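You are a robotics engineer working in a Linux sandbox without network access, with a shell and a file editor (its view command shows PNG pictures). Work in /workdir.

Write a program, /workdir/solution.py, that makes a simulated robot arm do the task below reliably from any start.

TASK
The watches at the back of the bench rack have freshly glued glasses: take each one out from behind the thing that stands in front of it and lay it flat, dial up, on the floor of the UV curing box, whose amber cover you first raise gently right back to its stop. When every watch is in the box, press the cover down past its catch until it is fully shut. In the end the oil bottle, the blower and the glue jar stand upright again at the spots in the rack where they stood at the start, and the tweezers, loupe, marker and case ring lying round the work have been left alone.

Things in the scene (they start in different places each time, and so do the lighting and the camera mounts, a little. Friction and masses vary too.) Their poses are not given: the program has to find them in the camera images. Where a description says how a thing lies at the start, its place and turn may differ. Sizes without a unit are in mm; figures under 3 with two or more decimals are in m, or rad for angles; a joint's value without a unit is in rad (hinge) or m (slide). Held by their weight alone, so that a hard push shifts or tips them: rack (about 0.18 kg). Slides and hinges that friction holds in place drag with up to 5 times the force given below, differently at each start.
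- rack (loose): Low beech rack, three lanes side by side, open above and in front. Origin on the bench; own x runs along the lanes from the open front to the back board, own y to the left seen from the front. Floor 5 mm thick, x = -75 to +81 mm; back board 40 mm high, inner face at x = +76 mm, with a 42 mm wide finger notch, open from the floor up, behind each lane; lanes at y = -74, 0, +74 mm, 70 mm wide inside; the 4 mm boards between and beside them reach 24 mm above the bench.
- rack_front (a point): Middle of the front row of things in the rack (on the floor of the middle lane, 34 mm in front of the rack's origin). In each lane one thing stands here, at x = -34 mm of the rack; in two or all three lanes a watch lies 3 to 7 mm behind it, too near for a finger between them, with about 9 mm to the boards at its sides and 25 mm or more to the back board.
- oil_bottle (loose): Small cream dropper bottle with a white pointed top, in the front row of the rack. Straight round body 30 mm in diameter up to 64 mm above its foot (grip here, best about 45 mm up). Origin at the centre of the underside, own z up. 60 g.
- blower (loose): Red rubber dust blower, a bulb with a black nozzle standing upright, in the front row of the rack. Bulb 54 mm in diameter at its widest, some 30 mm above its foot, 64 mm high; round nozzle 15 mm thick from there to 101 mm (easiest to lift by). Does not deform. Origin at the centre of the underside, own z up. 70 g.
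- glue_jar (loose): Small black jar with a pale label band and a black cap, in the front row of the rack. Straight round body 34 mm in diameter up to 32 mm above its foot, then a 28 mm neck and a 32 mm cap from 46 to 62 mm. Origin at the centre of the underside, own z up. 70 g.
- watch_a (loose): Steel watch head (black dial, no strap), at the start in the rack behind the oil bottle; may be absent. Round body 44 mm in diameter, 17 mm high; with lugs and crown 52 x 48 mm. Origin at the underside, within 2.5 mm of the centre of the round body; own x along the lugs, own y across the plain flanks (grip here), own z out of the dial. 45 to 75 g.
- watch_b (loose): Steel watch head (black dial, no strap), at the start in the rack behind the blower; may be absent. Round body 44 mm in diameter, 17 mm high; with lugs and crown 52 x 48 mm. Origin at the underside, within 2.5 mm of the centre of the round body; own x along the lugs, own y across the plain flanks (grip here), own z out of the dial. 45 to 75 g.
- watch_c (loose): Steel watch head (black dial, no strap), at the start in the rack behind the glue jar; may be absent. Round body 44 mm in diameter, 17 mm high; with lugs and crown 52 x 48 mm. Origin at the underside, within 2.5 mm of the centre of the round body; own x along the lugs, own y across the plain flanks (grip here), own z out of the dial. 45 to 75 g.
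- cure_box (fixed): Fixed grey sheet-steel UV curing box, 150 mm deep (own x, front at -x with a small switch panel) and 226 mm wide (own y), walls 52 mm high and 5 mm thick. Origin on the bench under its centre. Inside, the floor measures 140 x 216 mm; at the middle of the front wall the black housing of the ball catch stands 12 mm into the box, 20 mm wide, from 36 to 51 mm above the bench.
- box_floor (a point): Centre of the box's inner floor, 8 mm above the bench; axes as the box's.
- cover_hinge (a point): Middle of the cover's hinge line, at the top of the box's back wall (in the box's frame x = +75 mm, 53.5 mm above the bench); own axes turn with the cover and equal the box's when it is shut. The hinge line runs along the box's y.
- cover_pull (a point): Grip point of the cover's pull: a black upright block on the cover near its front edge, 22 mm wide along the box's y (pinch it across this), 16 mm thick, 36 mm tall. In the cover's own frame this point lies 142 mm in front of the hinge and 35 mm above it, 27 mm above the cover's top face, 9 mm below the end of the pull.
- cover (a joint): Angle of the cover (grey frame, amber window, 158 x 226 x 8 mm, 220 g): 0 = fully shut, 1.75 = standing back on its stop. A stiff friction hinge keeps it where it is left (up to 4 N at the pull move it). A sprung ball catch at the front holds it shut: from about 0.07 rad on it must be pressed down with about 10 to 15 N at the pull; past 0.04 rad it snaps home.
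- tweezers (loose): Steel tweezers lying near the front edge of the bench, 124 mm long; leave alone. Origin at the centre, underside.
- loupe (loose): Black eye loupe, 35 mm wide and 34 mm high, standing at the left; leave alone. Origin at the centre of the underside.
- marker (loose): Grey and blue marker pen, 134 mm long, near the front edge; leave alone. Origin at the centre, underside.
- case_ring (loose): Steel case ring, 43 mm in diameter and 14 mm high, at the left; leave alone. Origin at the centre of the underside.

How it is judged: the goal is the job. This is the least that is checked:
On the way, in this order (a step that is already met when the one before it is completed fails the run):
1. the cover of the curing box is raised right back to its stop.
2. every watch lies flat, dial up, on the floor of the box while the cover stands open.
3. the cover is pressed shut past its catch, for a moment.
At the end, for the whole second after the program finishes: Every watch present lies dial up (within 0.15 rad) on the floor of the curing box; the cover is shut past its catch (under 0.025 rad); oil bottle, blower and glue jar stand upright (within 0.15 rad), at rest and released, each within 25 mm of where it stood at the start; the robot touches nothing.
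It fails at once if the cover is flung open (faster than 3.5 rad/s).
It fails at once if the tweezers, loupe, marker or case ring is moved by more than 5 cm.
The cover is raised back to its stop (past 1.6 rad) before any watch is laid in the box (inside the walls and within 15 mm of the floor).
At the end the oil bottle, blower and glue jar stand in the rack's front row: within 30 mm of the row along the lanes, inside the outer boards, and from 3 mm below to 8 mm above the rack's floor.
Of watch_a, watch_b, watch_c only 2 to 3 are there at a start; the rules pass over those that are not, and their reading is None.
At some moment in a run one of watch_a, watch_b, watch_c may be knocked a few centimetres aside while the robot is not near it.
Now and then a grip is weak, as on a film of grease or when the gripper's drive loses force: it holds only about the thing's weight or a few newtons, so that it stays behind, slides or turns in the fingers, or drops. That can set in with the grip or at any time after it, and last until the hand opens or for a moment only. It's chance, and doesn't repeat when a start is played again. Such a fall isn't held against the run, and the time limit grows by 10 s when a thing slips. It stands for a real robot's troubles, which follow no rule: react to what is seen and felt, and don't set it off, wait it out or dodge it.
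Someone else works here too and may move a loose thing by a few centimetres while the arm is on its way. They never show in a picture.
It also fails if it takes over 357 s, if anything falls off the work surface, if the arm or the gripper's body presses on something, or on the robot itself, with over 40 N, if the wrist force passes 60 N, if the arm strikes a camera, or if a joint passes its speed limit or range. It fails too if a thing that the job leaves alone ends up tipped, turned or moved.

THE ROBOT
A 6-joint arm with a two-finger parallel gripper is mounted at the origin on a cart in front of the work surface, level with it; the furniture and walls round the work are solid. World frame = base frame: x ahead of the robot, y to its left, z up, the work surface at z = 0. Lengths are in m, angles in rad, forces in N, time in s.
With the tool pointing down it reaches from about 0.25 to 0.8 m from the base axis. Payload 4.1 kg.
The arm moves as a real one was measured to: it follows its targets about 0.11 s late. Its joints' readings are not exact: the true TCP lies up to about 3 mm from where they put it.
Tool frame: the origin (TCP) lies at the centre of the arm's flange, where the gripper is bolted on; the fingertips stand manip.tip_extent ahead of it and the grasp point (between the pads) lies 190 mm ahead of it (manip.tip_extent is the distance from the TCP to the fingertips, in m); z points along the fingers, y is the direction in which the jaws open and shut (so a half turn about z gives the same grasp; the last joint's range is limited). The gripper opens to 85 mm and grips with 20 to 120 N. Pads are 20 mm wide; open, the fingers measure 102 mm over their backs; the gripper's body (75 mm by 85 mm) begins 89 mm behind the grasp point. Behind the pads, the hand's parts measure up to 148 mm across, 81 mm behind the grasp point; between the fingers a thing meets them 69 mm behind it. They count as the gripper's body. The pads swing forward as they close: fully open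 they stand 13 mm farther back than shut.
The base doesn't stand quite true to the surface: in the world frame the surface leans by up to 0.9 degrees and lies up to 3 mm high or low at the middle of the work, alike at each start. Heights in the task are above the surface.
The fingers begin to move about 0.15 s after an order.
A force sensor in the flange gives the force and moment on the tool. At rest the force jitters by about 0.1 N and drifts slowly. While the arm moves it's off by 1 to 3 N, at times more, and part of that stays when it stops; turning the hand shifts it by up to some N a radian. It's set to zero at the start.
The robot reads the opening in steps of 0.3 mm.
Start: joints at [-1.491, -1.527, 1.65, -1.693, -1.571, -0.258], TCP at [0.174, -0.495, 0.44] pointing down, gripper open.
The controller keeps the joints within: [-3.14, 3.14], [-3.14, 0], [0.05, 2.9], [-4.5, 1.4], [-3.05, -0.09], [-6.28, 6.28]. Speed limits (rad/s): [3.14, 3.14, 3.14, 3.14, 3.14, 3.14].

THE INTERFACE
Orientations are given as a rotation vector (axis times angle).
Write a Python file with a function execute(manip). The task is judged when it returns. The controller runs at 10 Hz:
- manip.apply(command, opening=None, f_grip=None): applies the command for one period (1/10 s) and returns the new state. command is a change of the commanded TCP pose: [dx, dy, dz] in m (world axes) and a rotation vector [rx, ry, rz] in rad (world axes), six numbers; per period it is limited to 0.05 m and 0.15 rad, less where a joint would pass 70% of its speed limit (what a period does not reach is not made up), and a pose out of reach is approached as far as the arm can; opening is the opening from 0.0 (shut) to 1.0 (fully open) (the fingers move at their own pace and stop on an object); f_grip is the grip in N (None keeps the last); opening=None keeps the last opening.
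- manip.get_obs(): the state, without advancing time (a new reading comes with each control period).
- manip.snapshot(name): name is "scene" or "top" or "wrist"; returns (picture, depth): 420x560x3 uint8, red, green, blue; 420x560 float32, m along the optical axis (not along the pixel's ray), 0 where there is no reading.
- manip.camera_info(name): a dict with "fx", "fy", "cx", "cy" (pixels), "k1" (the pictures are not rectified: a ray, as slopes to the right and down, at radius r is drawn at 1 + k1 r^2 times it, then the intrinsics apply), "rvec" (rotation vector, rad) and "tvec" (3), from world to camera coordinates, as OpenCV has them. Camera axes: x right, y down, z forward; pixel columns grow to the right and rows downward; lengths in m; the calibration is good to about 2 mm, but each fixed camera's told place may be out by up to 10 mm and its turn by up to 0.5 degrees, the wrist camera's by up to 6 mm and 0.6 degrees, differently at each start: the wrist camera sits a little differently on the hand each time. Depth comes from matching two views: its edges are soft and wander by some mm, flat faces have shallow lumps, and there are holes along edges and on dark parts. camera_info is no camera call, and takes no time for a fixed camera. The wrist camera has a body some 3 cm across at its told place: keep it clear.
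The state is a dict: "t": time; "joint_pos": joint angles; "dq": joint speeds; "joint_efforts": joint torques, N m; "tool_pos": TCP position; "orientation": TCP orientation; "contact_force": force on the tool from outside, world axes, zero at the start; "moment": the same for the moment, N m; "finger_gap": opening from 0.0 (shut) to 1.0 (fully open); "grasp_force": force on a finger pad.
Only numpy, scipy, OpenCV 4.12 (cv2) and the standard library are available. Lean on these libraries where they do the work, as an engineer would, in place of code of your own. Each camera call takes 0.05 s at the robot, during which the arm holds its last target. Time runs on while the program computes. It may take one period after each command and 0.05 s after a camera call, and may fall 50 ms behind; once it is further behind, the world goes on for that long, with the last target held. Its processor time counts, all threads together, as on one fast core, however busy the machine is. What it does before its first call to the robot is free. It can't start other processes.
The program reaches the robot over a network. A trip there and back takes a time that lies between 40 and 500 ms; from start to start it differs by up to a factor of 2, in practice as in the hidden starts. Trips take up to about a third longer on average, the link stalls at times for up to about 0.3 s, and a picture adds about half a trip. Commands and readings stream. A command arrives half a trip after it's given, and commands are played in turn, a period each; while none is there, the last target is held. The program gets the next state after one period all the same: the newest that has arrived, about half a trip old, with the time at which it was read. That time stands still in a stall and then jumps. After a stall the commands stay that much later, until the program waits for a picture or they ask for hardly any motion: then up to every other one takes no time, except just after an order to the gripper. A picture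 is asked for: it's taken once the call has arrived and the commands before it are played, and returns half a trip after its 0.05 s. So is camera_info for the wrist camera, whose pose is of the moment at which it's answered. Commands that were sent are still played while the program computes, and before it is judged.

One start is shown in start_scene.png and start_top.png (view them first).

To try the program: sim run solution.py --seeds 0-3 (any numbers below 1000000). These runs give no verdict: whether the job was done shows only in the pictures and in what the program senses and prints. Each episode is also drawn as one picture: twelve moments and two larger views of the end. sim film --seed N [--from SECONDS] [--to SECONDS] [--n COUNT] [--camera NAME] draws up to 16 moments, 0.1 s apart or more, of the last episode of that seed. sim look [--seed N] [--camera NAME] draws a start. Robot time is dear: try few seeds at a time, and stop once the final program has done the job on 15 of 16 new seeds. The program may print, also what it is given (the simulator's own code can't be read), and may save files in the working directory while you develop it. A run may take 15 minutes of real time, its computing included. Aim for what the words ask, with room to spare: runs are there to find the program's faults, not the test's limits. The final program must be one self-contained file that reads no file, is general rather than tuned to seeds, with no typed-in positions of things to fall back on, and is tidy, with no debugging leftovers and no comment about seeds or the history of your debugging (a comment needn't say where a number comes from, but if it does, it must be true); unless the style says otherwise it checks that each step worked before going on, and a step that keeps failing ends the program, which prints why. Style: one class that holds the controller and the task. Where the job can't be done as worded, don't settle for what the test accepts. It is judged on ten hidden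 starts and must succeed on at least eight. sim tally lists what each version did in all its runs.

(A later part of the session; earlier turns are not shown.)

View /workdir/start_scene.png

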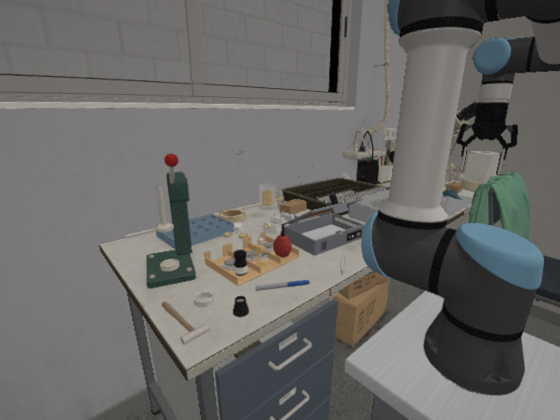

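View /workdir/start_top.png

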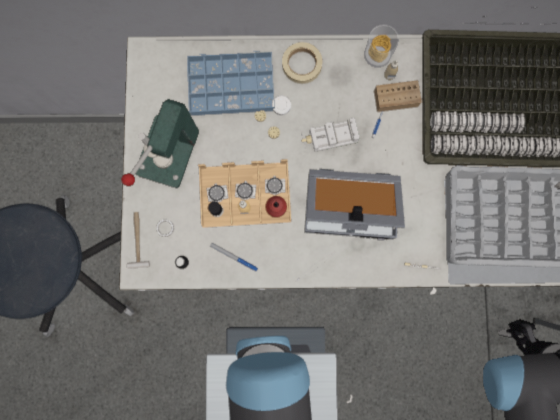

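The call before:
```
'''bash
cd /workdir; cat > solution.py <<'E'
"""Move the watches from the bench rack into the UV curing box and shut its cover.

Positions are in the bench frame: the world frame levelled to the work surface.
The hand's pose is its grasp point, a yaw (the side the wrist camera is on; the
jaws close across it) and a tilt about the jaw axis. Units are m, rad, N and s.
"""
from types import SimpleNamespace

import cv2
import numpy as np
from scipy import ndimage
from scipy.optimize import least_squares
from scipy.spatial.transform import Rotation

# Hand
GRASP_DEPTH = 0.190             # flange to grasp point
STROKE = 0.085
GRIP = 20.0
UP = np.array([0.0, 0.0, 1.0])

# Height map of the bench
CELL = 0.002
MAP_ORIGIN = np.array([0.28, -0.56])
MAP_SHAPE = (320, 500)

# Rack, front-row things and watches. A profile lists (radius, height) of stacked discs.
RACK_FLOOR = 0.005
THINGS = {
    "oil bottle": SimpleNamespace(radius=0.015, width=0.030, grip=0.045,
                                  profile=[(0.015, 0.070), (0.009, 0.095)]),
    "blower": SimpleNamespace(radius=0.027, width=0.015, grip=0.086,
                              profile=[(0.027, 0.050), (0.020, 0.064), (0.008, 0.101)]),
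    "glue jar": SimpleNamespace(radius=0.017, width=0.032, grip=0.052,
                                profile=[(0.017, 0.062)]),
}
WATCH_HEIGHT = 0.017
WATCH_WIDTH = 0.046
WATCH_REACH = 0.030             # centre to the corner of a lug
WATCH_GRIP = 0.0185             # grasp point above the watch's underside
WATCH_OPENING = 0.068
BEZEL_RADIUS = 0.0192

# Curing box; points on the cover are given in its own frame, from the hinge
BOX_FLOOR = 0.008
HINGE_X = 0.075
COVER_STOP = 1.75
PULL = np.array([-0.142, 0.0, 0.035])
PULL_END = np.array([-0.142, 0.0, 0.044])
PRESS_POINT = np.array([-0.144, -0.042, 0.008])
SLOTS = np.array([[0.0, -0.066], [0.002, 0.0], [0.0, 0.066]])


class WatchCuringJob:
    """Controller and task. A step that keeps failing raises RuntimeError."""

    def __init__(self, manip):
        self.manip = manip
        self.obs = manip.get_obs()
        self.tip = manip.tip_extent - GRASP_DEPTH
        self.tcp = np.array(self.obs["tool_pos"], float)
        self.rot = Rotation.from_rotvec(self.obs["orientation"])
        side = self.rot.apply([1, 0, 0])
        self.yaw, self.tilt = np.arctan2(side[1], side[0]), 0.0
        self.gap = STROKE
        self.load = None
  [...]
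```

```text
--- 1 [ 0.4756 -0.2463  0.0786] [0.5251 0.0507] 0.27365607023239136
False 3.333706496
obs t 0.11185313699999977
True [ 0.5533 -0.2536  0.0536] 0.005499447230249643 0.323558919880076
0.3283280326498417
[0.5292 0.0397] 0.2736593186855316
{'glue jar': array([-0.0333, -0.0745]), 'oil bottle': array([-0.0325, -0.0038])} 0.39
     [ 0.0116 -0.0691] 0.006 1.63 0.01 0.43
     [0.0241 0.0724] 0.0068 1.73 0.009 0.54
{'oil bottle': array([-0.0368,  0.0007])} 0.24
     [ 0.0051 -0.0646] 0.0054 1.63 0.025 0.41
     [0.0177 0.075 ] 0.0061 1.68 0.028 0.59
{'blower': array([-0.04  ,  0.0683]), 'glue jar': array([-0.043, -0.076])} 0.17
     [ 0.0013 -0.0716] 0.0053 1.63 0.01 0.5
     [0.0142 0.069 ] 0.0056 1.68 0.007 0.34
{'glue jar': array([-0.0389, -0.0701]), 'oil bottle': array([-0.0354,  0.0007])} 0.15
     [ 0.005  -0.0648] 0.0049 1.63 0.026 0.32
     [0.0172 0.0755] 0.0058 1.68 0.03 0.42
(np.float64(1.9500000000000002), array([0.5254, 0.117 , 0.0243]), ['blower']) 0.02568991700000023
park [-0.1243  0.0352] 0.09651640300000075
(np.float64(1.9000000000000001), array([ 0.5515, -0.0214,  0.0234]), ['glue jar']) 0.02832353900000051
park [-0.1108 -0.0496] 0.1012994970000003
--- 2 [0.5818 0.0895 0.1107] [ 0.5165 -0.2966] 0.16433018445968628
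False 2.7601013560000007
obs t 0.1354329529999987
True [0.6314 0.0949 0.0559] -0.05851232632994652 0.7257786620272973
0.7314727704936285
[ 0.5153 -0.2879] 0.17021198570728302
{'blower': array([-0.0353, -0.0008]), 'glue jar': array([-0.0374, -0.0728])} 0.24
     [ 0.0049 -0.074 ] 0.0053 1.58 0.025 0.78
     [0.0056 0.0786] 0.006 1.53 0.023 0.53
{'blower': array([-0.0383,  0.0029])} 0.58
     [ 0.0019 -0.074 ] 0.0059 1.63 0.015 0.78
     [0.0014 0.078 ] 0.0056 1.53 0.011 0.58
{'glue jar': array([-0.0405, -0.0755]), 'oil bottle': array([-0.0392,  0.0745])} 0.37
     [ 0.0021 -0.0774] 0.0056 1.63 0.027 0.54
     [0.0023 0.0745] 0.0053 1.53 0.015 0.72
{'blower': array([-0.0372,  0.0017]), 'glue jar': array([-0.0398, -0.0719])} 1.0
     [ 0.0013 -0.0743] 0.0059 1.63 0.012 0.59
     [0.0017 0.078 ] 0.0053 1.53 0.042 0.49
(np.float64(1.7000000000000002), array([ 0.5037, -0.2107,  0.0238]), ['oil bottle']) 0.02489429700000123
park [-0.1128  0.0599] 0.13304055899999945
(np.float64(1.8), array([ 0.5291, -0.3609,  0.0244]), ['glue jar']) 0.029225706000000073
park [-0.1135 -0.0861] 0.14830239100000142
--- 3 [0.5833 0.0058 0.0922] [ 0.5266 -0.2702] -0.08365382999181747
False 1.525526734999998
obs t 0.12376580699999806
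False [0.6496 0.0116 0.0604] 0.06794613599777222 0.4589486802900853
0.4665009365370531
[ 0.5235 -0.2651] -0.0867382287979126
{'oil bottle': array([-0.0383, -0.076 ])} 0.25
     [ 0.0022 -0.0729] 0.0075 1.54 0.025 0.72
     [0.0056 0.005 ] 0.0082 1.54 0.003 0.63
     [0.0204 0.0767] 0.0091 1.74 0.019 0.5
{'glue jar': array([-0.0368,  0.0001])} 0.54
     [ 0.0028 -0.0747] 0.0056 1.54 0.017 0.62
     [0.0064 0.0032] 0.0062 1.54 0.007 0.7
     [0.021  0.0747] 0.0066 1.69 0.003 0.6
{'blower': array([-0.0319,  0.0733]), 'glue jar': array([-0.0352,  0.0017])} 0.27
     [ 0.0048 -0.0748] 0.0057 1.54 0.025 0.39
     [0.0083 0.004 ] 0.0057 1.54 0.018 0.67
     [0.0232 0.0752] 0.0057 1.69 0.013 0.68
{'blower': array([-0.0331,  0.0709]), 'glue jar': array([-0.0366,  0.0009])} 0.92
     [ 0.0029 -0.0744] 0.0049 1.54 0.02 0.45
     [0.0064 0.0036] 0.0054 1.49 0.023 0.51
     [0.0206 0.0749] 0.0058 1.74 0.013 0.36
(np.float64(1.4500000000000002), array([ 0.52  , -0.3395,  0.0234]), ['oil bottle']) 0.024856244999998722
park [-0.1123 -0.0648] 0.08390626899999987
(np.float64(1.4000000000000001), array([ 0.5302, -0.2621,  0.0239]), ['glue jar']) 0.02252804499999783
park [-0.1115 -0.0045] 0.10881690200000094
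(np.float64(1.6500000000000001), array([ 0.5506, -0.1923,  0.0243]), ['blower']) 0.02502461599999961
park [-0.1188  0.0791] 0.10019703500000077
--- 4 [ 0.5552 -0.2321  0.0923] [0.5264 0.0407] -0.01780177839100361
[  9.1 s] wrist camera corrected by [-0.1 -0.   2.8] mm on 70 features
True 1.211808356999999
obs t 0.11480151200000321
True [ 0.626  -0.2221  0.0536] 0.0024158935993909836 0.3963482518013787
0.4000311316035967
[0.5252 0.0501] -0.03123977966606617
{'blower': array([-0.036 , -0.0025]), 'oil bottle': array([-0.0335, -0.0762])} 0.34
     [ 0.0081 -0.0737] 0.0053 1.63 0.008 0.54
     [ 0.0179 -0.0033] 0.0056 1.68 0.018 0.43
     [0.0065 0.0778] 0.0055 1.73 0.033 0.3
{'blower': array([-0.0366, -0.0016])} 0.23
     [ 0.0081 -0.0736] 0.0056 1.63 0.007 0.45
     [ 0.0173 -0.003 ] 0.0057 1.68 0.019 0.55
     [0.0066 0.0782] 0.0056 1.68 0.026 0.45
{'blower': array([-0.036 ,  0.0019]), 'glue jar': array([-0.0363,  0.0744])} 0.25
     [ 0.0078 -0.0738] 0.0056 1.63 0.02 0.34
     [ 0.0173 -0.003 ] 0.0056 1.68 0.006 0.56
     [0.0067 0.0778] 0.0057 1.68 0.012 0.52
(np.float64(1.6), array([ 0.5307, -0.0239,  0.0241]), ['oil bottle']) 0.03135486100000051
park [-0.1108 -0.0796] 0.1028839959999992
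(np.float64(1.6500000000000001), array([0.5344, 0.1277, 0.0242]), ['glue jar']) 0.027061838999998145
park [-0.1099  0.0825] 0.14472240999999997
(np.float64(1.6500000000000001), array([0.5424, 0.0466, 0.0241]), ['blower']) 0.025081546999999205
park [-0.119  -0.0078] 0.10827169799999936
--- 5 [ 0.5816 -0.197   0.1043] [0.5411 0.0653] 0.003321246476843953
[  9.6 s] wrist camera corrected by [ 4.7 -1.  -1.6] mm on 66 features
True 1.0272451759999974
obs t 0.15034355499999918
True [ 0.6417 -0.2022  0.0541] -0.07301153987646103 0.495571106331283
0.4965855355367465
[0.531 0.062] 0.0
{'glue jar': array([-0.0341, -0.0013]), 'oil bottle': array([-0.0346, -0.0713])} 0.33
     [ 0.0068 -0.0663] 0.0056 1.5 0.016 0.59
     [0.0103 0.0003] 0.0057 1.6 0.015 0.55
     [0.0176 0.0771] 0.0058 1.65 0.029 0.4
{'glue jar': array([-0.0347,  0.0002])} 0.16
     [ 0.0066 -0.066 ] 0.0057 1.5 0.012 0.67
     [0.01   0.0003] 0.0057 1.6 0.007 0.61
     [0.018  0.0768] 0.0056 1.7 0.022 0.6
{'blower': array([-0.0343,  0.0741]), 'glue jar': array([-0.0341,  0.0017])} 0.24
     [ 0.006  -0.0663] 0.0058 1.5 0.021 0.55
     [0.0096 0.0006] 0.0057 1.6 0.013 0.65
     [0.0175 0.0775] 0.0058 1.65 0.01 0.65
(np.float64(1.5), array([ 0.537 , -0.0043,  0.0243]), ['oil bottle']) 0.03086680099999839
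park [-0.107 -0.088] 0.13728210200000035
(np.float64(1.6), array([0.5406, 0.0626, 0.0242]), ['glue jar']) 0.025895854000001606
park [-0.113  0.002] 0.14309693599999918
(np.float64(-1.4915926535897928), array([0.5485, 0.1395, 0.0243]), ['blower']) 0.02452505000000116
park [-0.113  0.068] 0.18797923300000008
```

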